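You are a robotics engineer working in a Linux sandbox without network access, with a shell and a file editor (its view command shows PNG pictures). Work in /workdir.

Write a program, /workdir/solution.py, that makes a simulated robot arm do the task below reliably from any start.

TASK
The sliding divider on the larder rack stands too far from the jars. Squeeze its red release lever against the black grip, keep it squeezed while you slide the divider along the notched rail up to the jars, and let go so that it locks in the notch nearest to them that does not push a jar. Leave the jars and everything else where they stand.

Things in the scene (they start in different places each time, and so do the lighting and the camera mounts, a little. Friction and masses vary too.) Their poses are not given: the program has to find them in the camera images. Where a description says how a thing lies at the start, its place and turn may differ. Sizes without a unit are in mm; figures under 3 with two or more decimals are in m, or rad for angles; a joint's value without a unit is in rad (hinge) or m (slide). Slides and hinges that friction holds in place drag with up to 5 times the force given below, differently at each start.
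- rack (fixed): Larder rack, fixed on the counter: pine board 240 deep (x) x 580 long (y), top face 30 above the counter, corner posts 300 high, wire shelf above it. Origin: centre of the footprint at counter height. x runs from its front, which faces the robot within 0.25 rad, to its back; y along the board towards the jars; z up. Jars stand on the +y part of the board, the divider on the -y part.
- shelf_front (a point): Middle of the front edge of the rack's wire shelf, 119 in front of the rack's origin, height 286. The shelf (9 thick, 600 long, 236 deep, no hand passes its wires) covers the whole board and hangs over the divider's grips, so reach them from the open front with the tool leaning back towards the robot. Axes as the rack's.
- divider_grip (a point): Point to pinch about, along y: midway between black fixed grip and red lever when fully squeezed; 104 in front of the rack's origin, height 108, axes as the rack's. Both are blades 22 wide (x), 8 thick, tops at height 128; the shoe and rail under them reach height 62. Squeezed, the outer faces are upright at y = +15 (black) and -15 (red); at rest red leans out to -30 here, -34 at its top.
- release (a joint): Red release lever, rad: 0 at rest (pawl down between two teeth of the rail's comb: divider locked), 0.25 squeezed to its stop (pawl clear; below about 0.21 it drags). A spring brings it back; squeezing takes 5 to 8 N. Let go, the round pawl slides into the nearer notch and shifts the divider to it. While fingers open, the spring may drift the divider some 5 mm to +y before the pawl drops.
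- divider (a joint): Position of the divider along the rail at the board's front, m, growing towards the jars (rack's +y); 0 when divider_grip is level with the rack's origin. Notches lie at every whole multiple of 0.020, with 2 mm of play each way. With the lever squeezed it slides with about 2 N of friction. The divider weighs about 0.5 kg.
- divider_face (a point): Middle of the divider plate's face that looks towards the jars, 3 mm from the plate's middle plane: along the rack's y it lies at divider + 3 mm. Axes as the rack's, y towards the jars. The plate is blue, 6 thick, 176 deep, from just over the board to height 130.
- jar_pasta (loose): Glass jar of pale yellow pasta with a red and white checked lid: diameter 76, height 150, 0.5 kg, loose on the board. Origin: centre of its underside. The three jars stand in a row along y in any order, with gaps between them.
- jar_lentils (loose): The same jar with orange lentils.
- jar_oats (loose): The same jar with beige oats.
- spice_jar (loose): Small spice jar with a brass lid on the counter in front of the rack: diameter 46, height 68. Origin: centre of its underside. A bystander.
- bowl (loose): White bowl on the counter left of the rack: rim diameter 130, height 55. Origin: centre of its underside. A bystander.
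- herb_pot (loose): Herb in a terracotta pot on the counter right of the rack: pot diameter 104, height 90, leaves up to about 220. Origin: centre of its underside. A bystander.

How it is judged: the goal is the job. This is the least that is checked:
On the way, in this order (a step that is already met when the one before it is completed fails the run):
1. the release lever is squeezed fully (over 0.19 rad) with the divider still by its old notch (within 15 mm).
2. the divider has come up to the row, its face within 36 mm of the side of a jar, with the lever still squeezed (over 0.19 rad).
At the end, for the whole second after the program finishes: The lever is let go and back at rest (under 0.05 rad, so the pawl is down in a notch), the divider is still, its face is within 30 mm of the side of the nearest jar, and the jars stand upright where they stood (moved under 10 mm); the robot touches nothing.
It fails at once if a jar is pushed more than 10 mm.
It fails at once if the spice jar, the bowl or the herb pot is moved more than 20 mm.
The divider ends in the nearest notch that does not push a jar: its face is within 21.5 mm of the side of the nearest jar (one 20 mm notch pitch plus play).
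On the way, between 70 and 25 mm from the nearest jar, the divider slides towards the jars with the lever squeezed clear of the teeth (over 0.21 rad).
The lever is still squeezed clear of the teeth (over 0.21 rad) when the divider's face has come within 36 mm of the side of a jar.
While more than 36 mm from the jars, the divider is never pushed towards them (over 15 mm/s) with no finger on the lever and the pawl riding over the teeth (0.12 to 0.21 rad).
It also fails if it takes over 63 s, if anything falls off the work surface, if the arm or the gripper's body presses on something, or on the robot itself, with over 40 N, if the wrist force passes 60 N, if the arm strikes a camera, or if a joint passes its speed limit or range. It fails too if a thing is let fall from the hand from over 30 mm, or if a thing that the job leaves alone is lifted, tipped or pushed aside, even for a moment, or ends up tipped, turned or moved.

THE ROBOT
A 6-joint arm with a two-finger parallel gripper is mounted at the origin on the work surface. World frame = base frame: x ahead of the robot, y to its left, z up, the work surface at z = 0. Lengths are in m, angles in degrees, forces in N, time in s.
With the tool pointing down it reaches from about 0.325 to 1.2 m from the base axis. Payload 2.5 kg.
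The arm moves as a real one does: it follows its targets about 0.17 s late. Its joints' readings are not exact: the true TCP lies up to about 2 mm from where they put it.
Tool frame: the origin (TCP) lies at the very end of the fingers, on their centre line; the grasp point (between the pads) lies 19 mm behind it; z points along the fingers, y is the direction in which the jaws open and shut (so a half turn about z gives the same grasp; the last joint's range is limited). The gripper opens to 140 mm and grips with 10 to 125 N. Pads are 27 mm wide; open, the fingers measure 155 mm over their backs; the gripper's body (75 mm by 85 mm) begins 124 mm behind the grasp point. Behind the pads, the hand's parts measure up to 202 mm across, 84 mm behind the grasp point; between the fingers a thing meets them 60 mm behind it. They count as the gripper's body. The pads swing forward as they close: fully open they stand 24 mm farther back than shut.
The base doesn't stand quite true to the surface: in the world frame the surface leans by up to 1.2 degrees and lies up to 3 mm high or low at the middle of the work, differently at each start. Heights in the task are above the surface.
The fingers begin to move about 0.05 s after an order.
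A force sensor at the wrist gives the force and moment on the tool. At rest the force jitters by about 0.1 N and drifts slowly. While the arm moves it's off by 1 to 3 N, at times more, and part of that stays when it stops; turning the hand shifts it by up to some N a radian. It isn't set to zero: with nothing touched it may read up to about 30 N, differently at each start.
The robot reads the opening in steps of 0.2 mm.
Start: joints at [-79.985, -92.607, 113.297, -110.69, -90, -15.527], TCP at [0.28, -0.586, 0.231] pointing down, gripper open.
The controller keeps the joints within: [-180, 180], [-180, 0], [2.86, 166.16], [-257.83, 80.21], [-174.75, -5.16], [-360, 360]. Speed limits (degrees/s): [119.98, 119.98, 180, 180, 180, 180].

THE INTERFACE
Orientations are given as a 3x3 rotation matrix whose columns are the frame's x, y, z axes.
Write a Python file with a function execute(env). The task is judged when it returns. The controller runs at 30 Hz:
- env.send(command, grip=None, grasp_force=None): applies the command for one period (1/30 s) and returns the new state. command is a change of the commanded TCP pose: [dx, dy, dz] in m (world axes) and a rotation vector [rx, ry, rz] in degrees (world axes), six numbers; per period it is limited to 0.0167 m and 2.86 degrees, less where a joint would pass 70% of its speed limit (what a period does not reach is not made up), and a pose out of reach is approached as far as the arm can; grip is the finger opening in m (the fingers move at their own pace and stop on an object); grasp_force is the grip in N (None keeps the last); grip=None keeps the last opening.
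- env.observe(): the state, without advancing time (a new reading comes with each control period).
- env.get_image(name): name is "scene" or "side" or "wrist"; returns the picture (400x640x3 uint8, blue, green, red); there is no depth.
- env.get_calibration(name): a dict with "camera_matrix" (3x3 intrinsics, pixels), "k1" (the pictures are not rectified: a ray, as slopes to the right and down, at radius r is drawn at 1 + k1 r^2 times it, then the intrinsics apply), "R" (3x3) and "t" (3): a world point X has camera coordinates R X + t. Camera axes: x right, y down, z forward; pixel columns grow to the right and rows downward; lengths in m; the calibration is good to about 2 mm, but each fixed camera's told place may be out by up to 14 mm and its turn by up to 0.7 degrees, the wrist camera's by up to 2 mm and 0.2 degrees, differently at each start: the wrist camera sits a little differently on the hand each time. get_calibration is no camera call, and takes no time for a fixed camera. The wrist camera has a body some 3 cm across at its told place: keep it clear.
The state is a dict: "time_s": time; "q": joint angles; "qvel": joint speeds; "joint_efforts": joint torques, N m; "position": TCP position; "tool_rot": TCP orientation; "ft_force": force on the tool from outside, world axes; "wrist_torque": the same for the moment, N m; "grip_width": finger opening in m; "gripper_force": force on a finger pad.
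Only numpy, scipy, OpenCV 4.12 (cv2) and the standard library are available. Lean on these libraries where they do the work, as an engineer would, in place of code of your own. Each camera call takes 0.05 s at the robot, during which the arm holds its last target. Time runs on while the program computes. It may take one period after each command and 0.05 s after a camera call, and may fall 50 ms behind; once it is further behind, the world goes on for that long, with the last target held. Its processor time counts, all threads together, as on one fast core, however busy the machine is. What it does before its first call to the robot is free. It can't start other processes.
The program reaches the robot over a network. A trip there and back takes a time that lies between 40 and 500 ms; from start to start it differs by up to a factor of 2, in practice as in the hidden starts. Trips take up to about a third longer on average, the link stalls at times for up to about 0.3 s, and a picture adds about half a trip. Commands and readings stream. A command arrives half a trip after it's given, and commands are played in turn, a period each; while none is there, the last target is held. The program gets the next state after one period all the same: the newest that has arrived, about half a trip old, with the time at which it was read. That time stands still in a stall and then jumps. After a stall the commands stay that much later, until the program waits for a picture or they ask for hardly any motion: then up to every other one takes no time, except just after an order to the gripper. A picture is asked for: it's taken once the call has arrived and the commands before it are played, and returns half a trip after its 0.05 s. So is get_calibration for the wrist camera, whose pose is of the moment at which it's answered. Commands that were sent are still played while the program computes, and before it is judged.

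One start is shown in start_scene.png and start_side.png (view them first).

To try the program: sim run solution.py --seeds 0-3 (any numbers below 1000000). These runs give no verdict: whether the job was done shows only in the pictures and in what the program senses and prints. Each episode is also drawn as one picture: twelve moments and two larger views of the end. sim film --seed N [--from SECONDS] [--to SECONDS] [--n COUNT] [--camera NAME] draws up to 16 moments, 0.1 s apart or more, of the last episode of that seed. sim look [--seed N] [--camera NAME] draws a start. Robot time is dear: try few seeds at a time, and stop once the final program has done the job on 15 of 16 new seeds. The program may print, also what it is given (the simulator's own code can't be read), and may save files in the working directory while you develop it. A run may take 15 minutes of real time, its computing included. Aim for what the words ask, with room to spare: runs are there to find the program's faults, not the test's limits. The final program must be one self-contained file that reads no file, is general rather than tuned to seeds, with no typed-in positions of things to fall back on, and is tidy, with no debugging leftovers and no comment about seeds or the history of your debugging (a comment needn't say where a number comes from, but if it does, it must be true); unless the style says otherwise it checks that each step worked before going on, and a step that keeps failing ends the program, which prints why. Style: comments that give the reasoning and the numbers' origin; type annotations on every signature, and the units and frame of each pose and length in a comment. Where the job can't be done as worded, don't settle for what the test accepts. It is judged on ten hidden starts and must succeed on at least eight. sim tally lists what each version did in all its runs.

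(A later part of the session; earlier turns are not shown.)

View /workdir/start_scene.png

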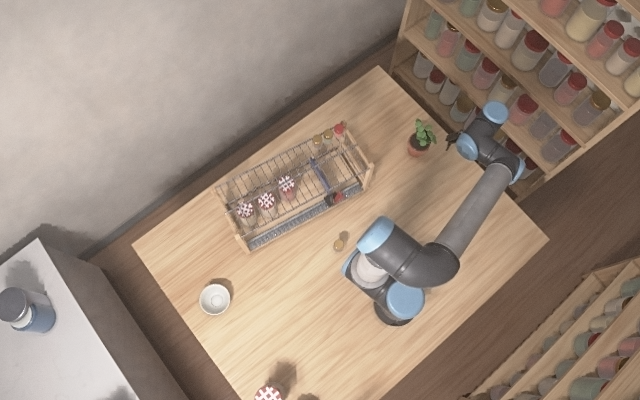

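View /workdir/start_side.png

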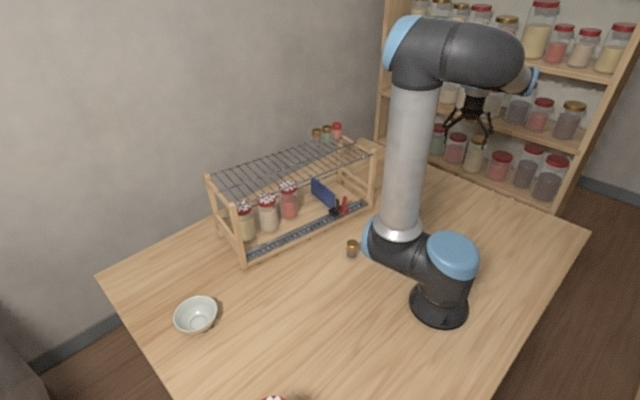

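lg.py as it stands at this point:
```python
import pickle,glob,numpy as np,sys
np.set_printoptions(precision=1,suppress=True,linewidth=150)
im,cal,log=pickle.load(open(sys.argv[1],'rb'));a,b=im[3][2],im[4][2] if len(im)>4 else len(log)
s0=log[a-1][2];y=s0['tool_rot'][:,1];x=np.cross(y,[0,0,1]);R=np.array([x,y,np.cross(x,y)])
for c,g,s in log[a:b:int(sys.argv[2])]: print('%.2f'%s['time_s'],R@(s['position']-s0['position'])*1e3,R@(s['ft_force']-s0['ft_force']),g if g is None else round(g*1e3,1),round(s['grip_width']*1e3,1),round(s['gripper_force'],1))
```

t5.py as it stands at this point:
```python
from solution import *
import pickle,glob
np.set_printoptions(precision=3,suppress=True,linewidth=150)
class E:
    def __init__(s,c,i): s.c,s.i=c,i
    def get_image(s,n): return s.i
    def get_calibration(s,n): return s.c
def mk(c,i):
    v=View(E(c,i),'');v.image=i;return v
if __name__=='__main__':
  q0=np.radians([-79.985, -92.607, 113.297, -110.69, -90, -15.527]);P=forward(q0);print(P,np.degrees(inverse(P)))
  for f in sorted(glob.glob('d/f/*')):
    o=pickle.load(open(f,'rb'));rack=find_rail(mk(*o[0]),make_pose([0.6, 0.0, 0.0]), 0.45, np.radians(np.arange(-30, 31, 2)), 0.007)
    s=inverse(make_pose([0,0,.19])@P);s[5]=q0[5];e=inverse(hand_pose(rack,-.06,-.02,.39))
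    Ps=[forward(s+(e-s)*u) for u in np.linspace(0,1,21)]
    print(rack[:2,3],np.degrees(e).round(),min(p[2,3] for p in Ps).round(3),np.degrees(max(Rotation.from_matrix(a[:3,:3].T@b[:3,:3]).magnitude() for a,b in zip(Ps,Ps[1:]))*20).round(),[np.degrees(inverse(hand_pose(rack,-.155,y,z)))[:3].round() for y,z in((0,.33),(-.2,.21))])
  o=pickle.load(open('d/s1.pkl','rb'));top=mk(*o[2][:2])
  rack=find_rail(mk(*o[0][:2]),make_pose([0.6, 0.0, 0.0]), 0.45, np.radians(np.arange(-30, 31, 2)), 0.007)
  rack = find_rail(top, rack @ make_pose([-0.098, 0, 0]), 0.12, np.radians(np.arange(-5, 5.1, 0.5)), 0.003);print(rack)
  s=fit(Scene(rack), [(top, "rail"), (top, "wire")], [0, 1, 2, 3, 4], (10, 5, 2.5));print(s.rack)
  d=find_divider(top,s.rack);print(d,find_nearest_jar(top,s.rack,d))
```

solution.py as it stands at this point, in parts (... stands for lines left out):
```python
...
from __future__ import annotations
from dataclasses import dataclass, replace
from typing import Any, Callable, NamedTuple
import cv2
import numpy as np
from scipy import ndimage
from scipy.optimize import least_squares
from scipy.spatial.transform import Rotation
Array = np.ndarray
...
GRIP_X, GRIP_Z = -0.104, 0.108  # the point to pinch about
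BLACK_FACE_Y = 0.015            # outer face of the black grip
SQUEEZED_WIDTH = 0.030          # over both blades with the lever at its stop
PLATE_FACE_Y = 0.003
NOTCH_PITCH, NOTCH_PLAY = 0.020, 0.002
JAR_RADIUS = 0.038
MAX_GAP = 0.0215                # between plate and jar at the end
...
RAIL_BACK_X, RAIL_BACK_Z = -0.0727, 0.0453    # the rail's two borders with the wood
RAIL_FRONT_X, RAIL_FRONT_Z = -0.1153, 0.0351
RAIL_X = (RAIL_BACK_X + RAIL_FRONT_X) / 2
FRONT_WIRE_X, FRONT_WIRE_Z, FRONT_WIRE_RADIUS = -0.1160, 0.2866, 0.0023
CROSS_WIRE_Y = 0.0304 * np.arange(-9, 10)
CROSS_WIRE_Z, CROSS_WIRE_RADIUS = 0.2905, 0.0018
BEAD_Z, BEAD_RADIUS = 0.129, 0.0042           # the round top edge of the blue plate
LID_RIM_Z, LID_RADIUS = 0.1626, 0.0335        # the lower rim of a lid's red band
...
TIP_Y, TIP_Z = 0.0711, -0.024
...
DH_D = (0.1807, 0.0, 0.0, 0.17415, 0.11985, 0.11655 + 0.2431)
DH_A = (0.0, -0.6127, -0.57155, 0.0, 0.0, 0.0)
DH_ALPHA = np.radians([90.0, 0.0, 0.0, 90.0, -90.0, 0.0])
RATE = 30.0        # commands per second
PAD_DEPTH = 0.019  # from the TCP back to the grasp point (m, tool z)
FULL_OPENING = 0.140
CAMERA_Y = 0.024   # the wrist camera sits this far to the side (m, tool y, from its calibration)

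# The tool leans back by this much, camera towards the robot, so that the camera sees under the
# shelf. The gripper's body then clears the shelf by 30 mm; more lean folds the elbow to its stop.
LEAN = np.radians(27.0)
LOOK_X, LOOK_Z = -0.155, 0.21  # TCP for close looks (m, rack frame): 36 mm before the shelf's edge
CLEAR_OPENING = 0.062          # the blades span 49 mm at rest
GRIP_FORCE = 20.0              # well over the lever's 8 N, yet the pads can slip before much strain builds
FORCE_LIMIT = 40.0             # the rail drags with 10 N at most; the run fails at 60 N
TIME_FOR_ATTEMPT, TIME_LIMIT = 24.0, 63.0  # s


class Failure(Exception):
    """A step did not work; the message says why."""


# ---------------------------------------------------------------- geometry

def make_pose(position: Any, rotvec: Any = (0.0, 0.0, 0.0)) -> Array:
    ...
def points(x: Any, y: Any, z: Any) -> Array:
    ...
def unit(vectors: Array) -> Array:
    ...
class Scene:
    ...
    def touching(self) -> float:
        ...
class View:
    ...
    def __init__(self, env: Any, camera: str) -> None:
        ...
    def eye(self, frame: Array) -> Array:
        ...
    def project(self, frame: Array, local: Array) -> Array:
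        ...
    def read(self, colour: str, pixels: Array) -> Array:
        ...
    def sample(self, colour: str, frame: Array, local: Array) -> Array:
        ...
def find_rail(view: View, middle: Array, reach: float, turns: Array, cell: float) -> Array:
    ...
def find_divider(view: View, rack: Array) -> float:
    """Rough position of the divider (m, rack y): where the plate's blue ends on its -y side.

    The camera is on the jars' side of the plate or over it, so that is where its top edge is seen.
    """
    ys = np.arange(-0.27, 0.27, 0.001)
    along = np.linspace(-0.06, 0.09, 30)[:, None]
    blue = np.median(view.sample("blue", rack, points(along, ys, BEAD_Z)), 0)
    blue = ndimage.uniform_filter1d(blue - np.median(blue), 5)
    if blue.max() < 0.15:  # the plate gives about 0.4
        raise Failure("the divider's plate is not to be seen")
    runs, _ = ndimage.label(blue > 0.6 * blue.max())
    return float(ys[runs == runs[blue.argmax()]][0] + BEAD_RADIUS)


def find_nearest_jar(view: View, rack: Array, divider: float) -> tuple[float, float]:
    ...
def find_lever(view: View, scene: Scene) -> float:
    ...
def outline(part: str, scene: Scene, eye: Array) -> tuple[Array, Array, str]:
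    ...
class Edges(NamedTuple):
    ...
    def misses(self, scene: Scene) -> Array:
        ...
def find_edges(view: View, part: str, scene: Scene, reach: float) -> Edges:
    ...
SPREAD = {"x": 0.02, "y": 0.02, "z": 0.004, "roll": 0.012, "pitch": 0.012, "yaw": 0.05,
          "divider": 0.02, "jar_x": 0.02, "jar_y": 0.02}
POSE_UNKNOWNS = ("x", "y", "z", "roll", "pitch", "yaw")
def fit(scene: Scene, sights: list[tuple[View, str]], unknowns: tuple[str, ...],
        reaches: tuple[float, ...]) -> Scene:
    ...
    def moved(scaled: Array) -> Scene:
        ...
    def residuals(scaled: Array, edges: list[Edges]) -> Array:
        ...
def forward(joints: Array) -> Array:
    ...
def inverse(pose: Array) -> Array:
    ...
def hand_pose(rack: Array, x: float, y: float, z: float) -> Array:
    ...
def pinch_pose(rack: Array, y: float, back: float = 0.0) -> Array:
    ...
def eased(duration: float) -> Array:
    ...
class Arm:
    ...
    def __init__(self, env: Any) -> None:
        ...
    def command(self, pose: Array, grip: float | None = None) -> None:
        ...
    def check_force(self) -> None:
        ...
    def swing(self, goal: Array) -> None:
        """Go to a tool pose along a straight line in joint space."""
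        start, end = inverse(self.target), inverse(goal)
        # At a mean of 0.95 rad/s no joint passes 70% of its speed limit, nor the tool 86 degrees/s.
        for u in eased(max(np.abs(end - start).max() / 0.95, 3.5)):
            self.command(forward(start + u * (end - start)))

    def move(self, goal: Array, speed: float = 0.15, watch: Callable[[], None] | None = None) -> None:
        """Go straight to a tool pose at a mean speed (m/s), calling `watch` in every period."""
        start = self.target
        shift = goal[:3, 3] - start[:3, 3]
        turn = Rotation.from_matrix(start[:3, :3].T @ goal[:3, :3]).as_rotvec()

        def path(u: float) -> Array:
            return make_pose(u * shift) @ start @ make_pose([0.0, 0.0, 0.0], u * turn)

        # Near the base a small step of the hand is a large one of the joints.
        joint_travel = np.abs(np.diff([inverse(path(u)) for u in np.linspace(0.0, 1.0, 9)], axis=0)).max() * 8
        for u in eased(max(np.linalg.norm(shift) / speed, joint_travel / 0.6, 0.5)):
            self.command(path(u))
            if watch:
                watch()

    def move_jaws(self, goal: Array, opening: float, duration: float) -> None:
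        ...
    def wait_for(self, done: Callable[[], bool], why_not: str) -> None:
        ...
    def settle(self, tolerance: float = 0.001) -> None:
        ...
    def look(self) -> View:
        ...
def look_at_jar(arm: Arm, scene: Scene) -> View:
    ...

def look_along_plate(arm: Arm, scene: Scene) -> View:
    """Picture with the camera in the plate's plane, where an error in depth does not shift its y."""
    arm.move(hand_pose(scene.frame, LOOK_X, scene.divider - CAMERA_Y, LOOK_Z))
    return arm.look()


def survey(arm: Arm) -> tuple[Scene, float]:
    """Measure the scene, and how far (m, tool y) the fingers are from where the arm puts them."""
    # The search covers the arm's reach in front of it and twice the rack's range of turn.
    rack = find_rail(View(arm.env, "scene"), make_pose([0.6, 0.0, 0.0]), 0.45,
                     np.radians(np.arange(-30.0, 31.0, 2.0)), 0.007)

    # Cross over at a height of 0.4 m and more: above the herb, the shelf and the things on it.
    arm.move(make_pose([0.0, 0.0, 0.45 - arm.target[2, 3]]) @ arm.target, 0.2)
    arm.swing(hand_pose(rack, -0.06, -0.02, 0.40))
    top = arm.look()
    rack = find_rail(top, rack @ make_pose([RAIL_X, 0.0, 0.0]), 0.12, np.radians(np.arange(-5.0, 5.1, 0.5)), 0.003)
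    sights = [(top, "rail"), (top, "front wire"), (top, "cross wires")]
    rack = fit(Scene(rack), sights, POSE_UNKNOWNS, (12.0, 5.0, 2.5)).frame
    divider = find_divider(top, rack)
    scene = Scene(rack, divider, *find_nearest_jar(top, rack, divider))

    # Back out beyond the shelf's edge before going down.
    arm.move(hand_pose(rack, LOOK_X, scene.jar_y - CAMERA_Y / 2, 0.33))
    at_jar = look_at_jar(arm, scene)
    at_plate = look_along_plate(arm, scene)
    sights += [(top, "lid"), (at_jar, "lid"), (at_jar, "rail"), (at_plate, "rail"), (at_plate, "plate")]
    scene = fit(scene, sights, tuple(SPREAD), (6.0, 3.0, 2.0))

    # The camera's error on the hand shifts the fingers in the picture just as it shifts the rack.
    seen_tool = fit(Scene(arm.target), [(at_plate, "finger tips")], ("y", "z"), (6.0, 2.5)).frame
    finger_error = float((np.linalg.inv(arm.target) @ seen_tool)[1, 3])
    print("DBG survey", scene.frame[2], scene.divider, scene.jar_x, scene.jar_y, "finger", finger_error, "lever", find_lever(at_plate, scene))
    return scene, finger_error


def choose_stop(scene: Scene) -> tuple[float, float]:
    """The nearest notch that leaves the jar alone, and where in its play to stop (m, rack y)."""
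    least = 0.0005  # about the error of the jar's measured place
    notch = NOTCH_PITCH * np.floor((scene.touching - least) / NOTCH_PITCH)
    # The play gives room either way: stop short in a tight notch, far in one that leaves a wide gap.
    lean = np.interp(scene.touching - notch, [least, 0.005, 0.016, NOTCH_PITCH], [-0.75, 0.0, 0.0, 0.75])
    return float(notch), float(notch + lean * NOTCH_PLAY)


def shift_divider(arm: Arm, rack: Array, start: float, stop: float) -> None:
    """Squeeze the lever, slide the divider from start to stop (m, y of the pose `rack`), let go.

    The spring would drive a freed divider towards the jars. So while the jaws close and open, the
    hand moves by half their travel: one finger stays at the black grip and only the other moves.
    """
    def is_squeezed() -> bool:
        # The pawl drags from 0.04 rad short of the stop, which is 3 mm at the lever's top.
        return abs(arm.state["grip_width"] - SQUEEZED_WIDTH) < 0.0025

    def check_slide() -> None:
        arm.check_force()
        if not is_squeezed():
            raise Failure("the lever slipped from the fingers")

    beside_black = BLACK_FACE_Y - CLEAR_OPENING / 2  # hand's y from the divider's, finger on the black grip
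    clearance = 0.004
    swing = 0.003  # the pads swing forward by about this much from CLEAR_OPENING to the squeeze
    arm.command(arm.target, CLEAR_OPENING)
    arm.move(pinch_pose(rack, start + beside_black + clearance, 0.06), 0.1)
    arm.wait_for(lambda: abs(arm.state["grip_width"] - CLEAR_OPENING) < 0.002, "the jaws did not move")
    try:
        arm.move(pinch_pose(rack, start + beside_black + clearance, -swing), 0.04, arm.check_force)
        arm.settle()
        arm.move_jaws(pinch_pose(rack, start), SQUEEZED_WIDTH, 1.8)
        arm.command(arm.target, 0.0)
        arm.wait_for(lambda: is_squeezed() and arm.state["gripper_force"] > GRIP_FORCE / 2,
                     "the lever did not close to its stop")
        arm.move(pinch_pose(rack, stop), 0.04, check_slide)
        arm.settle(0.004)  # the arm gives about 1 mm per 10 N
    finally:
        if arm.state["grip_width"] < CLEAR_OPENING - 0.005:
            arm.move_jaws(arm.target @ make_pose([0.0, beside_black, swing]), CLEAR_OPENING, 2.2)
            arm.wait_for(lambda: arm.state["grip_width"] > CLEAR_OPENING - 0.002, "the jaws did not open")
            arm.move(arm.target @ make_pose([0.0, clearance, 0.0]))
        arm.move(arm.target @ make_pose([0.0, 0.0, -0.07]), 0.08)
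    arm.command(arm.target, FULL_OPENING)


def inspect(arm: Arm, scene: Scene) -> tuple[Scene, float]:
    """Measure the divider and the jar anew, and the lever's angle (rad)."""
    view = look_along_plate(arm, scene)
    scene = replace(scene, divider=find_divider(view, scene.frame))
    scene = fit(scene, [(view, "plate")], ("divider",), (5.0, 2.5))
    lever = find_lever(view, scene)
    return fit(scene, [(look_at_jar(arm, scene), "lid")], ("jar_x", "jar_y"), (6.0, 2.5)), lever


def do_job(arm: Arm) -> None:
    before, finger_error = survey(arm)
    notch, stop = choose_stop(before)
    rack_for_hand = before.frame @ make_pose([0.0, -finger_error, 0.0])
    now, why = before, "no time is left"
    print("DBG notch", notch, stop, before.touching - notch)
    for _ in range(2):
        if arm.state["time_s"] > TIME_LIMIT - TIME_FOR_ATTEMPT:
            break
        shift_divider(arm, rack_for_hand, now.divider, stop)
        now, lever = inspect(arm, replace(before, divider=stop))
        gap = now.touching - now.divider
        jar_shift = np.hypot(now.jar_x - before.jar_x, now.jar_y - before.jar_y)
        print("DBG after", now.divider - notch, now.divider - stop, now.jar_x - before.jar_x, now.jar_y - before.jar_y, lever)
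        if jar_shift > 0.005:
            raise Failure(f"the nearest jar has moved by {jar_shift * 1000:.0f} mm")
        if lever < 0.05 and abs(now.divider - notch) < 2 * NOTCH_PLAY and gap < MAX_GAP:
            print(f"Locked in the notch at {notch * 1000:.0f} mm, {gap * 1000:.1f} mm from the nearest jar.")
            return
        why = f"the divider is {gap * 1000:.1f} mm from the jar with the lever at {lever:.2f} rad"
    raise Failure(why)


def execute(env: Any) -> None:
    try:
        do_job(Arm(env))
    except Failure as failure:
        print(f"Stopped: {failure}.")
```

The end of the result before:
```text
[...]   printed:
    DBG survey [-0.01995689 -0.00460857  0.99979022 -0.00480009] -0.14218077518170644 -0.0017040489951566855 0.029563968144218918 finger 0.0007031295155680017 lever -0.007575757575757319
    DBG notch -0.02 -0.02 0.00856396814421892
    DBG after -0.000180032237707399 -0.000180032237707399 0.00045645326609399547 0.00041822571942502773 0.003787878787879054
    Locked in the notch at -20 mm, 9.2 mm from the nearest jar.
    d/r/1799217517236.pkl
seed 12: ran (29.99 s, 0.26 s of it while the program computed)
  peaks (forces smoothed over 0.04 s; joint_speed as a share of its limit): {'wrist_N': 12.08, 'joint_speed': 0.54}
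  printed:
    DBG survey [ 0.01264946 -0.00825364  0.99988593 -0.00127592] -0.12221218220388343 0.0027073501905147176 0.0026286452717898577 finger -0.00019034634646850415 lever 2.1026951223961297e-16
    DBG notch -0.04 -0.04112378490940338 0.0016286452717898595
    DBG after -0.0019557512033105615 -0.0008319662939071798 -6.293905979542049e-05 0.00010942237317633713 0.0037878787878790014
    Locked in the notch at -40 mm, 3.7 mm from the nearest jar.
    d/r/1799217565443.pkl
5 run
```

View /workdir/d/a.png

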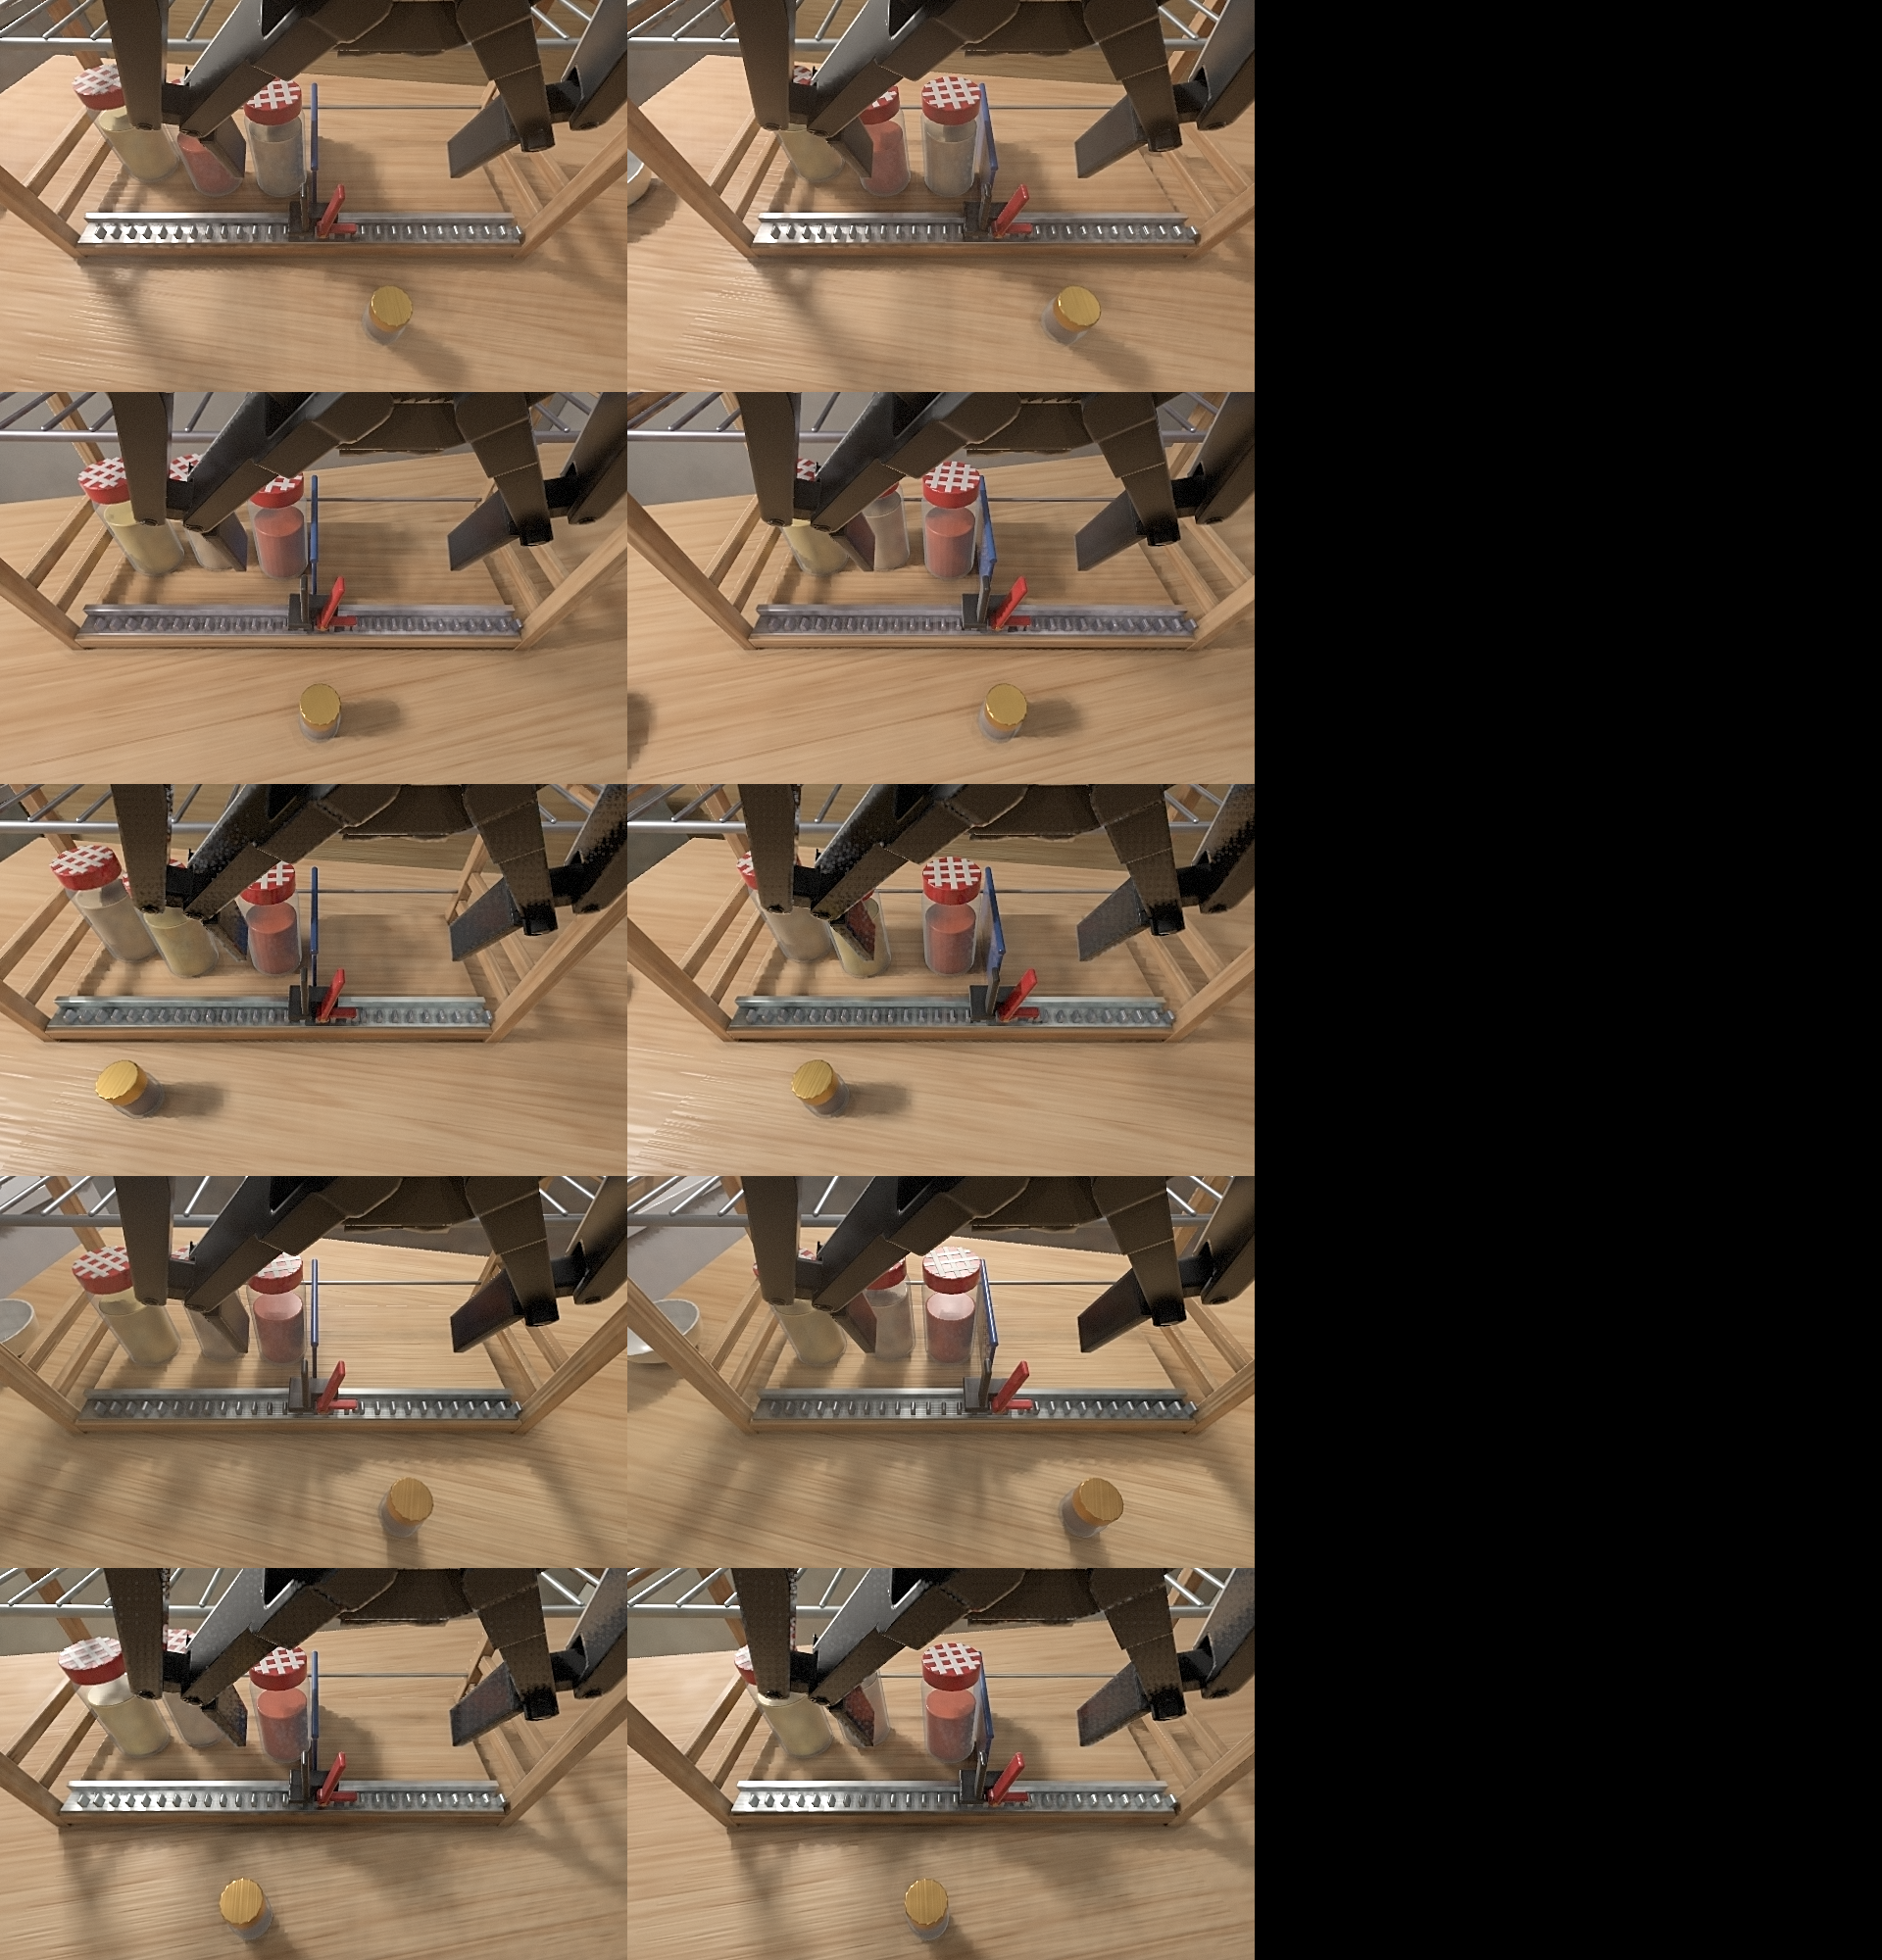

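```bash
cd /workdir; for f in 1799217526493 1799217525742 1799217517236; do python3 lg.py d/r/$f.pkl 8 | sed -n '14,42p'; echo; done
```

```text
14.72 [  58.4   13.2 -122.9] [-0.2 -0.1  0.1] 60.1 61.8 0.0
14.98 [  58.2   14.3 -122.6] [-0.1 -0.2  0.1] 54.4 59.1 0.0
15.25 [  57.9   16.8 -122.1] [-0.2 -0.1 -0.2] 46.0 52.7 0.0
15.52 [  57.6   20.  -121.4] [-0.  0.  0.] 37.6 44.0 0.0
15.78 [  57.3   22.9 -120.7] [-0.2 -0.  -0.4] 31.9 36.0 0.0
16.05 [  57.1   24.7 -120.4] [0.2 3.  0.8] 30.1 31.6 7.7
16.32 [  57.1   25.3 -120.3] [ 2.3  3.1 -0.7] None 30.2 8.0
16.58 [  57.1   25.2 -120.3] [0.  2.7 0.7] None 29.1 20.4
16.85 [  57.1   25.2 -120.3] [0.2 2.5 0.5] None 29.1 20.3
17.12 [  57.1   25.5 -120.3] [ 6.  -4.1 -7.1] None 29.1 19.9
17.38 [  57.    28.1 -120.2] [ 4.8 -4.2 -6.6] None 29.1 20.0
17.65 [  57.1   34.1 -120.2] [ 5.7 -4.3 -6.8] None 29.1 20.0
17.92 [  57.1   44.  -120.2] [ 8.2 -4.1 -7.8] None 29.1 19.9
18.18 [  57.2   57.6 -120.2] [10.4 -4.2 -8.8] None 29.1 20.0
18.45 [  57.3   74.2 -120.1] [ 13.   -4.  -10.6] None 29.1 20.2
18.72 [  57.3   93.1 -120.1] [ 15.4  -5.  -11.9] None 29.1 20.3
18.98 [  57.3  112.8 -120.1] [ 17.7  -3.7 -13.3] None 29.1 20.4
19.25 [  57.4  132.3 -120. ] [ 21.   -4.7 -14.3] None 29.1 20.5
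19.52 [  57.4  150.3 -120.1] [ 22.9  -3.9 -16.5] None 29.1 20.6
19.78 [  57.4  165.6 -120.1] [ 24.6  -5.2 -17. ] None 29.1 20.7
20.05 [  57.4  177.4 -120. ] [ 25.5  -3.9 -18.6] None 28.9 20.7
20.32 [  57.4  185.4 -120. ] [ 26.6  -4.1 -19.5] None 28.9 20.8
20.58 [  57.4  189.7 -120. ] [ 26.8  -4.3 -19.4] None 28.9 20.8
20.85 [  57.4  191.2 -120. ] [ 26.8  -4.2 -19.4] None 28.9 20.8
21.12 [  57.4  191.4 -120. ] [ 27.2  -4.2 -19.5] 28.9 28.9 20.8
21.38 [  57.4  191.3 -120. ] [ 24.4  -3.  -16.9] 30.0 29.1 17.9
21.65 [  57.4  190.5 -120.2] [ 9.6  3.3 -3.4] 33.7 30.7 7.4
21.92 [  57.6  188.2 -120.4] [1.4 1.8 2. ] 39.9 35.0 5.9
22.18 [  57.6  184.9 -121.2] [ 0.5 -0.6 -0.6] 47.3 41.4 3.7

14.91 [  60.1   11.8 -121.9] [-0.2 -0.2 -0.3] 60.5 62.1 0.0
15.18 [  60.    12.6 -121.8] [ 0.1 -0.3 -0.3] 55.3 60.2 0.0
15.44 [  59.7   14.8 -121.3] [-0.2 -0.2 -0.1] 47.1 54.5 0.0
15.71 [  59.5   17.6 -120.3] [-3.8 -0.1  4.3] 38.6 46.5 5.8
15.97 [  59.1   20.8 -119.7] [-1.   0.7  2. ] 32.4 38.0 6.5
16.24 [  59.    23.  -119.3] [ 2.9  1.4 -0.2] 30.1 32.3 7.0
16.51 [  58.9   23.8 -119.2] [ 4.4  2.2 -1.1] None 30.5 7.6
16.77 [  58.9   23.8 -119.2] [ 2.8  1.8 -0.1] None 29.3 20.5
17.04 [  58.9   23.8 -119.1] [ 2.9  1.7 -0.2] None 29.3 20.5
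17.31 [  58.9   24.  -119.1] [ 6.9 -3.1 -5.7] None 29.1 19.9
17.57 [  58.8   28.  -119.2] [ 6.7 -3.3 -6.1] None 29.1 19.9
17.84 [  58.9   37.7 -119.2] [ 9.7 -2.8 -8.1] None 29.1 20.0
18.11 [  58.9   53.1 -119.2] [13.  -3.4 -9.7] None 29.1 20.1
18.38 [  59.    72.1 -119.2] [ 16.1  -2.9 -11.7] None 29.1 20.4
18.64 [  59.    91.6 -119.2] [ 21.   -2.9 -15.5] None 29.1 20.5
18.91 [  59.   108.2 -119.2] [ 23.2  -3.  -17.8] None 29.1 20.6
19.18 [  59.   119.7 -119.2] [ 25.4  -2.7 -19.1] None 29.1 20.7
19.44 [  59.   125.1 -119.2] [ 26.4  -2.7 -19.3] None 29.1 20.8
19.71 [  59.   126.2 -119.3] [ 27.5  -2.8 -20.5] 29.1 29.1 20.8
19.98 [  59.   126.3 -119.3] [ 27.7  -2.9 -20.9] 29.3 29.1 20.9
20.24 [  59.   126.  -119.3] [ 19.4   0.5 -12.8] 31.3 29.5 12.1
20.51 [  59.1  124.7 -119.5] [ 8.   2.  -3.3] 36.0 31.8 6.6
20.77 [  59.1  122.1 -119.8] [1.3 0.4 0.4] 42.8 36.6 4.9
21.04 [  59.2  118.7 -120.6] [-0.9 -0.3 -0.6] 50.1 43.5 3.6
21.31 [  59.6  115.3 -121.2] [-0.1  0.   0.1] 56.5 50.8 0.0
21.57 [  59.8  112.3 -121.6] [-0.2 -0.3 -0.2] 60.5 57.0 0.0
21.84 [  60.   110.6 -121.9] [-0.1 -0.1 -0.1] 61.9 60.7 0.0
22.11 [  60.   110.1 -122. ] [-0.2 -0.2 -0.2] None 62.1 0.0
22.38 [  60.1  110.  -122. ] [-0.1 -0.3 -0.1] None 62.1 0.0

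14.47 [  58.7   11.9 -122.8] [ 0.  -0.  -0.1] 60.5 62.1 0.0
14.73 [  58.7   12.8 -122.6] [ 0.1 -0.   0. ] 55.3 60.0 0.0
15.00 [  58.4   15.1 -122.1] [0.3 0.2 0.2] 47.1 54.0 0.0
15.27 [  58.2   17.7 -121. ] [-5.9  3.   9.1] 38.6 45.8 7.3
15.53 [  58.    21.1 -120.4] [-3.   5.7  7.3] 32.4 37.6 8.6
15.80 [  57.8   23.3 -120.1] [2.3 4.9 3. ] 30.1 32.1 8.6
16.07 [  57.7   24.  -120. ] [5.1 4.2 0.7] None 30.5 8.5
16.33 [  57.7   24.  -119.9] [2.7 3.9 2.5] None 29.1 20.6
16.60 [  57.7   24.  -119.9] [2.7 3.8 2.4] None 29.1 20.6
16.87 [  57.7   24.2 -119.8] [ 9.7 -4.6 -7.2] None 29.1 20.0
17.13 [  57.7   27.8 -119.9] [ 9.8 -4.8 -7. ] None 29.1 20.0
17.40 [  57.7   36.3 -119.9] [11.  -4.8 -8. ] None 29.1 20.0
17.67 [  57.7   49.9 -119.9] [13.  -5.1 -9.8] None 29.1 20.1
17.93 [  57.8   67.4 -119.9] [ 15.   -4.9 -10.8] None 29.1 20.3
18.20 [  57.8   87.  -119.9] [ 16.9  -4.4 -12.8] None 29.1 20.3
18.47 [  57.8  106.2 -119.9] [ 19.2  -5.2 -13.6] None 29.1 20.5
18.73 [  57.8  123.  -119.9] [ 21.8  -4.7 -15.3] None 29.1 20.6
19.00 [  57.8  135.5 -119.9] [ 23.   -4.2 -17.2] None 29.1 20.6
19.27 [  57.8  142.9 -119.9] [ 25.1  -4.3 -19. ] None 28.9 20.7
19.53 [  57.8  145.6 -119.9] [ 25.6  -4.3 -19.5] None 28.9 20.7
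19.80 [  57.8  146.  -119.9] [ 25.4  -4.2 -18.8] 28.9 28.9 20.9
20.07 [  57.8  146.  -119.9] [ 24.5  -4.2 -18.3] 29.3 29.1 19.6
20.33 [  57.8  145.7 -120. ] [13.2  1.6 -6.7] 32.0 29.8 8.3
20.60 [  57.9  144.1 -120.2] [4.3 1.6 0.7] 37.4 32.7 5.9
20.87 [  58.   141.2 -120.7] [ 2.6 -0.8 -0.6] 44.5 38.5 3.8
21.13 [  58.   137.6 -121.6] [ 0.3 -3.7 -3.1] 51.8 45.8 1.7
21.40 [  58.4  134.2 -122.1] [-0.2  0.1  0.3] 57.7 52.9 0.0
21.67 [  58.6  131.7 -122.5] [-0.1  0.1  0.2] 61.1 58.4 0.0
21.93 [  58.7  130.3 -122.7] [-0.1  0.3  0. ] 62.0 61.4 0.0
```

```bash
cd /workdir; python3 - <<'E'
import re
s=open('solution.py').read()
def rep(a,b):
    global s
    assert s.count(a)==1,a
    s=s.replace(a,b)
s=re.sub(r'.*print\("DBG.*\n','',s)
rep('''    def move(self, goal: Array, speed: float = 0.15, watch: Callable[[], None] | None = None) -> None:
        """Go straight to a tool pose at a mean speed (m/s), calling `watch` in every period."""
''','''    def move(self, goal: Array, speed: float = 0.15, watch: Callable[[], None] | None = None,
             give: float = 0.0) -> None:
        """Go straight to a tool pose at a mean speed (m/s), calling `watch` in every period.

        With `give` (m/s per N) the path drifts with any force across it.
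        """
''')
rep('''        for u in eased(max(np.linalg.norm(shift) / speed, joint_travel / 0.6, 0.5)):
            self.command(path(u))
            if watch:
                watch()
''','''        drift = np.zeros(3)  # m, world axes
        for u in eased(max(np.linalg.norm(shift) / speed, joint_travel / 0.6, 0.5)):
            self.command(make_pose(drift) @ path(u))
            if watch:
                watch()
            if give:
                force = self.state["ft_force"] - self.free_force
                drift += give / RATE * (force - (force @ unit(shift)) * unit(shift))
''')
rep('''        arm.move(pinch_pose(rack, stop), 0.04, check_slide)
''','''        # A fraction of a degree between path and rail builds up 30 N. Giving way relieves that, and
        # is kept slow (under 1 mm/s at 20 N) because the force readings arrive late.
        arm.move(pinch_pose(rack, stop), 0.035, check_slide, give=4e-5)
''')
rep('''        arm.move(arm.target @ make_pose([0.0, 0.0, -0.07]), 0.08)
    arm.command(arm.target, FULL_OPENING)
''','''        arm.move(arm.target @ make_pose([0.0, 0.0, -0.07]), 0.08)
        arm.command(arm.target, FULL_OPENING)
''')
a=s.index('def survey(');b=s.index('    # Back out beyond')
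s=s[:a]+'''def overview(arm: Arm, rough: Array) -> tuple[Scene, list[tuple[View, str]]]:
    """First estimate of the scene from above the shelf, given the rack's rough pose.

    Also returns the parts that this picture adds to the final fit.
    """
    why = ""
    for x, y in ((-0.06, -0.02), (-0.04, 0.0)):  # m, rack frame; from the second, the wires hide other things
        arm.swing(hand_pose(rough, x, y, 0.40))
        top = arm.look()
        sights = [(top, "rail"), (top, "front wire"), (top, "cross wires")]
        try:
            rack = find_rail(top, rough @ make_pose([RAIL_X, 0.0, 0.0]), 0.12,
                             np.radians(np.arange(-5.0, 5.1, 0.5)), 0.003)
            # The first reach allows for the counter's lean but is under half the wires' spacing.
            rack = fit(Scene(rack), sights, POSE_UNKNOWNS, (12.0, 5.0, 2.5)).frame
            divider = find_divider(top, rack)
            return Scene(rack, divider, *find_nearest_jar(top, rack, divider)), sights + [(top, "lid")]
        except Failure as failure:
            why = str(failure)
    raise Failure(why)


def survey(arm: Arm) -> tuple[Scene, float]:
    """Measure the scene, and how far (m, tool y) the fingers are from where the arm puts them."""
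    # The search covers the counter in front of the robot and twice the rack's range of turn.
    rough = find_rail(View(arm.env, "scene"), make_pose([0.6, 0.0, 0.0]), 0.45,
                      np.radians(np.arange(-30.0, 31.0, 2.0)), 0.007)
    # Rise first, to cross over above the herb, the shelf and the things on it.
    arm.move(make_pose([0.0, 0.0, 0.45 - arm.target[2, 3]]) @ arm.target, 0.2)
    scene, sights = overview(arm, rough)

'''+s[b:]
rep("hand_pose(rack, LOOK_X, scene.jar_y - CAMERA_Y / 2, 0.33)","hand_pose(scene.frame, LOOK_X, scene.jar_y - CAMERA_Y / 2, 0.33)")
rep('''[(top, "lid"), (at_jar, "lid")''','''[(at_jar, "lid")''')
rep('''    view = look_along_plate(arm, scene)
    scene = replace(scene, divider=find_divider(view, scene.frame))
''','''    # The hand has just left the divider, so its own y (m, rack frame) tells where to look.
    hand_y = (np.linalg.inv(scene.frame) @ arm.target)[1, 3]
    view = look_along_plate(arm, replace(scene, divider=hand_y - BESIDE_BLACK - FINGER_CLEARANCE))
    scene = replace(scene, divider=find_divider(view, scene.frame))
''')
rep('''    beside_black = BLACK_FACE_Y - CLEAR_OPENING / 2  # hand's y from the divider's, finger on the black grip
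    clearance = 0.004
    swing = 0.003  # the pads swing forward by about this much from CLEAR_OPENING to the squeeze
''','''    around = start + BESIDE_BLACK + FINGER_CLEARANCE  # the hand's y with the blades between its open jaws
''')
rep("start + beside_black + clearance, 0.06","around, 0.06")
rep("start + beside_black + clearance, -swing","around, -PAD_SWING")
rep("[0.0, beside_black, swing]","[0.0, BESIDE_BLACK, PAD_SWING]")
rep("[0.0, clearance, 0.0]","[0.0, FINGER_CLEARANCE, 0.0]")
a=s.index('CLEAR_OPENING = ');b=s.index('class Failure')
s=s[:a]+'''CLEAR_OPENING = 0.062          # m; the blades span 49 mm at rest
PAD_SWING = 0.003              # m, tool z; about how far the pads advance from there to the squeeze
# The hand's y from the divider's (m, rack frame) at that opening, with a finger on the black grip.
BESIDE_BLACK = BLACK_FACE_Y - CLEAR_OPENING / 2
FINGER_CLEARANCE = 0.004       # m, from that finger to the black grip while going in and out
GRIP_FORCE = 20.0              # N; well over the lever's 8 N, yet gentle
FORCE_LIMIT = 40.0             # N; the rail drags with 10 N at most, the run fails at 60 N
LAST_START = 40.0              # s; an attempt takes about 18 s of the 63 s allowed


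'''+s[b:]
a=s.index('def do_job');b=s.index('def execute')
s=s[:a]+'''def do_job(arm: Arm) -> None:
    before, finger_error = survey(arm)
    notch, stop = choose_stop(before)
    rack_for_hand = before.frame @ make_pose([0.0, -finger_error, 0.0])
    now, why = before, "no time is left"
    for _ in range(2):
        if arm.state["time_s"] > LAST_START:
            break
        try:
            shift_divider(arm, rack_for_hand, now.divider, stop)
        except Failure as failure:
            print(f"Let go early: {failure}.")
        now, lever = inspect(arm, before)
        gap = now.touching - now.divider
        jar_shift = np.hypot(now.jar_x - before.jar_x, now.jar_y - before.jar_y)
        if jar_shift > 0.005:
            raise Failure(f"the nearest jar has moved by {jar_shift * 1000:.0f} mm")
        # Twice the play allows for the measurement's error and still tells the notches apart.
        if lever < 0.05 and abs(now.divider - notch) < 2 * NOTCH_PLAY and gap < MAX_GAP:
            print(f"Locked in the notch at {notch * 1000:.0f} mm, {gap * 1000:.1f} mm from the nearest jar.")
            return
        why = f"the divider is {gap * 1000:.1f} mm from the jar with the lever at {lever:.2f} rad"
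    raise Failure(why)


'''+s[b:]
rep("    lean = np.interp","    share = np.interp");rep("notch + lean * NOTCH_PLAY","notch + share * NOTCH_PLAY")
rep('''    """Rough position of the divider (m, rack y): where the plate's blue ends on its -y side.

    The camera is on the jars' side of the plate or over it, so that is where its top edge is seen.
''','''    """Rough position of the divider (m, rack y): where the plate's blue ends on its -y side.

    The camera is over the plate or on the jars' side of it, so that is where its top edge shows.
''')
open('solution.py','w').write(s)
E
cat >> wrap.txt <<'E'

_cs,_ins=choose_stop,inspect
def choose_stop(s):
    global N,B
    N=_cs(s);B=s;print('start %.1f jar x %.1f gap at notch %.2f aim %+.2f'%(s.divider*1e3,s.jar_x*1e3,(s.touching-N[0])*1e3,(N[1]-N[0])*1e3));return N
def inspect(a,s):
    r,l=_ins(a,s);print('off notch %+.2f jar moved %+.2f %+.2f lever %.3f'%((r.divider-N[0])*1e3,(r.jar_x-B.jar_x)*1e3,(r.jar_y-B.jar_y)*1e3,l));return r,l
E
mv d/r/* d/old/; cat solution.py wrap.txt > dev.py; sim run dev.py --seeds 1,3,8,13 | grep -v drawn; python3 lg.py $(ls d/r/*|head -1) 8 | sed -n '17,40p'
```

```text
seed 1: ran (29.96 s, 0.28 s of it while the program computed)
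  peaks (forces smoothed over 0.04 s; joint_speed as a share of its limit): {'wrist_N': 10.21, 'joint_speed': 0.49}
  printed:
    start -186.3 jar x 12.3 gap at notch 8.36 aim +0.00
    off notch -0.70 jar moved +0.09 -0.00 lever -0.004
    Locked in the notch at -20 mm, 9.1 mm from the nearest jar.
    d/r/1799217724754.pkl
seed 3: ran (28.64 s, 0.48 s of it while the program computed)
  peaks (forces smoothed over 0.04 s; joint_speed as a share of its limit): {'wrist_N': 19.9, 'joint_speed': 0.46}
  printed:
    start -147.5 jar x 16.4 gap at notch 16.84 aim +0.32
    off notch -1.44 jar moved +0.51 +0.15 lever 0.004
    Locked in the notch at -40 mm, 18.4 mm from the nearest jar.
    d/r/1799217718004.pkl
seed 8: ran (28.58 s, 0.23 s of it while the program computed)
  peaks (forces smoothed over 0.04 s; joint_speed as a share of its limit): {'wrist_N': 10.23, 'joint_speed': 0.46}
  printed:
    start -161.6 jar x 6.3 gap at notch 17.88 aim +0.70
    off notch +0.76 jar moved +0.30 -0.36 lever 0.004
    Locked in the notch at -60 mm, 16.8 mm from the nearest jar.
    d/r/1799217727486.pkl
seed 13: ran (27.65 s, 0.44 s of it while the program computed)
  peaks (forces smoothed over 0.04 s; joint_speed as a share of its limit): {'wrist_N': 9.27, 'joint_speed': 0.53}
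  printed:
    start -132.7 jar x 1.6 gap at notch 9.81 aim +0.00
    off notch +0.10 jar moved +0.11 +0.31 lever 0.004
    Locked in the notch at -40 mm, 10.0 mm from the nearest jar.
    d/r/1799217721601.pkl
4 run
15.45 [  62.4   18.7 -118.9] [-0.1 -0.2 -0. ] 38.6 45.6 0.0
15.72 [  62.1   21.7 -118.3] [ 0.4 -0.2 -0.1] 32.4 37.3 0.0
15.98 [  61.9   23.7 -117.8] [-0.8  3.1  1.7] 30.1 32.1 8.1
16.25 [  61.8   24.6 -117.8] [0.6 3.9 1. ] None 30.5 8.4
16.52 [  61.8   24.6 -117.8] [-3.7  6.   5.1] None 29.3 19.2
16.78 [  61.8   24.6 -117.8] [-3.4  5.8  4.8] None 29.3 19.2
17.05 [  61.7   24.9 -117.7] [  8.7  -6.5 -10.2] None 29.1 20.1
17.32 [  61.7   27.7 -117.6] [ 10.8 -10.1 -13.4] None 28.9 20.4
17.58 [  61.8   34.9 -117.6] [ 6.3 -9.8 -9.7] None 28.9 20.6
17.85 [  61.9   46.3 -117.6] [ 1.5 -9.1 -5.4] None 28.9 20.8
18.12 [  62.    61.3 -117.6] [  0.  -10.1  -3.5] None 28.9 20.9
18.38 [  62.1   78.3 -117.6] [ 0.8 -9.9 -2.6] None 28.9 20.9
18.65 [  62.1   95.2 -117.6] [ 2.7 -9.4 -3.2] None 28.9 20.8
18.92 [  62.2  110.  -117.6] [ 4.3 -9.8 -3.1] None 28.9 20.7
19.18 [  62.2  121.3 -117.6] [  4.4 -10.2  -3.7] None 28.9 20.7
19.45 [  62.3  128.1 -117.6] [ 3.3 -9.6 -2.4] None 28.9 20.8
19.72 [  62.3  130.8 -117.6] [ 0.9 -9.5 -0.3] None 28.9 20.9
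19.98 [  62.4  131.3 -117.6] [ 0.1 -9.5  0.4] 28.9 28.9 20.9
20.25 [  62.4  131.3 -117.7] [-0.1 -9.4  0.7] 29.3 29.1 19.8
20.52 [  62.4  131.  -117.7] [-3.8 -4.6  5. ] 32.0 29.8 8.2
20.78 [  62.6  129.5 -118.1] [-0.6 -5.2  1.6] 37.4 32.7 3.2
21.05 [  62.6  126.9 -118.9] [ 1.2 -4.5 -3.2] 44.5 38.5 2.2
21.32 [  62.7  123.6 -119.8] [ 0.3 -3.3 -3.5] 51.8 45.8 1.7
21.58 [  63.2  120.3 -120.2] [0.  0.  0.2] 57.7 52.9 0.0
```

```bash
cd /workdir; cat > t15.py <<'E'
import pickle,glob,numpy as np
for f in sorted(glob.glob('d/old/17992175*')+glob.glob('d/old/17992174148*')+glob.glob('d/r/*')):
    im,cal,log=pickle.load(open(f,'rb'));s0=log[im[3][2]-1][2];y=s0['tool_rot'][:,1]
    k=[i for i,l in enumerate(log) if l[2]['gripper_force']>17][-1]
    print(f,[round(float(y@(log[j][2]['ft_force']-s0['ft_force'])),1) for j in (k-40,k-20,k-10)], round(log[k-10][2]['grip_width']*1e3,1))
E
python3 t15.py
```

```text
d/old/1799217414877.pkl [-8.4, -7.9, -8.0] 29.1
d/old/1799217517236.pkl [-3.6, -4.3, -4.4] 28.9
d/old/1799217524172.pkl [-7.0, -6.3, -6.4] 29.1
d/old/1799217525742.pkl [-3.1, -3.2, -2.9] 29.1
d/old/1799217526493.pkl [-3.9, -4.2, -4.0] 28.9
d/old/1799217565443.pkl [-9.0, -8.3, -8.3] 29.1
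d/r/1799217718004.pkl [-9.5, -9.5, -9.6] 28.9
d/r/1799217721601.pkl [-5.5, -5.0, -4.9] 29.1
d/r/1799217724754.pkl [-3.8, -4.1, -4.0] 29.1
d/r/1799217727486.pkl [-2.4, -2.1, -2.6] 29.1
```

```bash
cd /workdir; cat > t16.py <<'E'
from t5 import *
for f in sorted(glob.glob('d/old/17992175*')+glob.glob('d/old/17992174148*')+glob.glob('d/r/*')):
    im,cal,log=pickle.load(open(f,'rb'));o=[]
    for c,(n,i,k) in list(zip(cal,im))[1:]:
        v=mk(c,i);st=log[k-1][2];H=make_pose(st['position']);H[:3,:3]=st['tool_rot']
        try: s=fit(Scene(H),[(v,'finger tips')],('y','z'),(6,2.5));o.append((np.linalg.inv(H)@s.frame)[1:3,3]*1e3)
        except Failure: o.append([99,99])
    o=np.array(o);print(f,o[:,0].round(2),o[:,1].round(1))
E
python3 t16.py
```

```text
d/old/1799217414877.pkl [-0.4  -0.3  -0.52 -0.46 -0.14] [-1.  -1.9 -0.5 -0.6 -1.2]
d/old/1799217517236.pkl [0.66 0.72 0.62 0.79 0.86] [-1.2 -1.  -0.3 -0.3 -0.5]
d/old/1799217524172.pkl [-0.06 -0.28 -0.1  -0.09 -0.18] [1.2 0.9 1.4 1.4 1.3]
d/old/1799217525742.pkl [-0.69 -0.83 -0.8  -0.68 -0.61] [-0.9 -0.9 -0.6 -0.6 -0.7]
d/old/1799217526493.pkl [-1.63 -1.45 -1.67 -1.51 -1.52] [-1.  -0.  -0.3 -0.1 -0. ]
d/old/1799217565443.pkl [-0.48 -0.44 -0.21 -0.4  -0.29] [-2.2 -1.7 -2.3 -1.5 -1.5]
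d/r/1799217718004.pkl [-0.23  0.   -0.2  -0.06  0.05] [-1.8 -2.  -1.  -1.1 -1.6]
d/r/1799217721601.pkl [0.98 1.13 1.02 1.11 1.37] [-1.3 -1.9 -0.9 -0.9 -1.2]
d/r/1799217724754.pkl [-1.63 -1.45 -1.67 -1.52 -1.51] [-1.  -0.  -0.3 -0.1 -0. ]
d/r/1799217727486.pkl [-0.69 -0.83 -0.76 -0.68 -0.58] [-0.9 -0.9 -0.6 -0.6 -0.7]
```

```bash
cd /workdir; python3 - <<'E'
s=open('solution.py').read()
def rep(a,b):
    global s
    assert s.count(a)==1,a
    s=s.replace(a,b)
rep('''        arm.settle(0.004)  # the arm gives about 1 mm per 10 N
''','''        arm.settle(0.004)  # the arm flexes under the load
        # The rail's drag keeps the divider behind the hand by about 0.08 mm per N (measured).
        drag = np.clip((arm.free_force - arm.state["ft_force"]) @ rack[:3, 1], 0.0, 10.0)
        arm.move(arm.target @ make_pose([0.0, 8e-5 * drag, 0.0]), watch=check_slide)
''')
rep('''    now, why = before, "no time is left"
''','''    now, aim, why = before, stop, "no time is left"
''')
rep('''            shift_divider(arm, rack_for_hand, now.divider, stop)
''','''            shift_divider(arm, rack_for_hand, now.divider, aim)
''')
rep('''with the lever at {lever:.2f} rad"
''','''with the lever at {lever:.2f} rad"
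        if abs(stop - now.divider) < NOTCH_PITCH / 4:  # a near miss would repeat, so aim off by half of it
            aim += (stop - now.divider) / 2
''')
open('solution.py','w').write(s)
E
mk(){ (cat solution.py wrap.txt; echo "_sd=shift_divider;CNT=[0]
def shift_divider(a,r,s,t):
    CNT[0]+=1
    if CNT[0]==1:
        $1
    else: _sd(a,r,s,t)") > $2; }
mk "_sd(a,r,s,t+.0042)" fa.py; mk "_sd(a,r,s,t-.0042)" fb.py; mk "_sd(a,r,s,t-.05);raise Failure('injected')" fc.py
sim run fa.py --seeds 13 | grep -v drawn; sim run fb.py --seeds 13 | grep -v drawn; sim run fc.py --seeds 3 | grep -v drawn
```

```text
seed 13: ran (28.09 s, 0.28 s of it while the program computed)
  peaks (forces smoothed over 0.04 s; joint_speed as a share of its limit): {'wrist_N': 9.17, 'joint_speed': 0.53}
  printed:
    start -132.7 jar x 1.6 gap at notch 9.78 aim +0.00
    off notch +1.83 jar moved +0.16 +0.40 lever 0.004
    Locked in the notch at -40 mm, 8.3 mm from the nearest jar.
    d/r/1799217857470.pkl
1 run
seed 13: ran (27.82 s, 0.19 s of it while the program computed)
  peaks (forces smoothed over 0.04 s; joint_speed as a share of its limit): {'wrist_N': 12.27, 'joint_speed': 0.53}
  printed:
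    start -132.7 jar x 1.6 gap at notch 9.78 aim +0.00
    off notch -2.29 jar moved +0.16 +0.37 lever 0.000
    Locked in the notch at -40 mm, 12.4 mm from the nearest jar.
    d/r/1799217920610.pkl
1 run
seed 3: ran (43.39 s, 0.27 s of it while the program computed)
  peaks (forces smoothed over 0.04 s; joint_speed as a share of its limit): {'wrist_N': 20.05, 'joint_speed': 0.46}
  printed:
    start -147.5 jar x 16.4 gap at notch 16.83 aim +0.31
    Let go early: injected.
    off notch -50.64 jar moved +0.57 +0.13 lever 0.189
    off notch -0.60 jar moved +0.57 +0.17 lever 0.004
    Locked in the notch at -40 mm, 17.6 mm from the nearest jar.
    d/r/1799218011479.pkl
1 run
```

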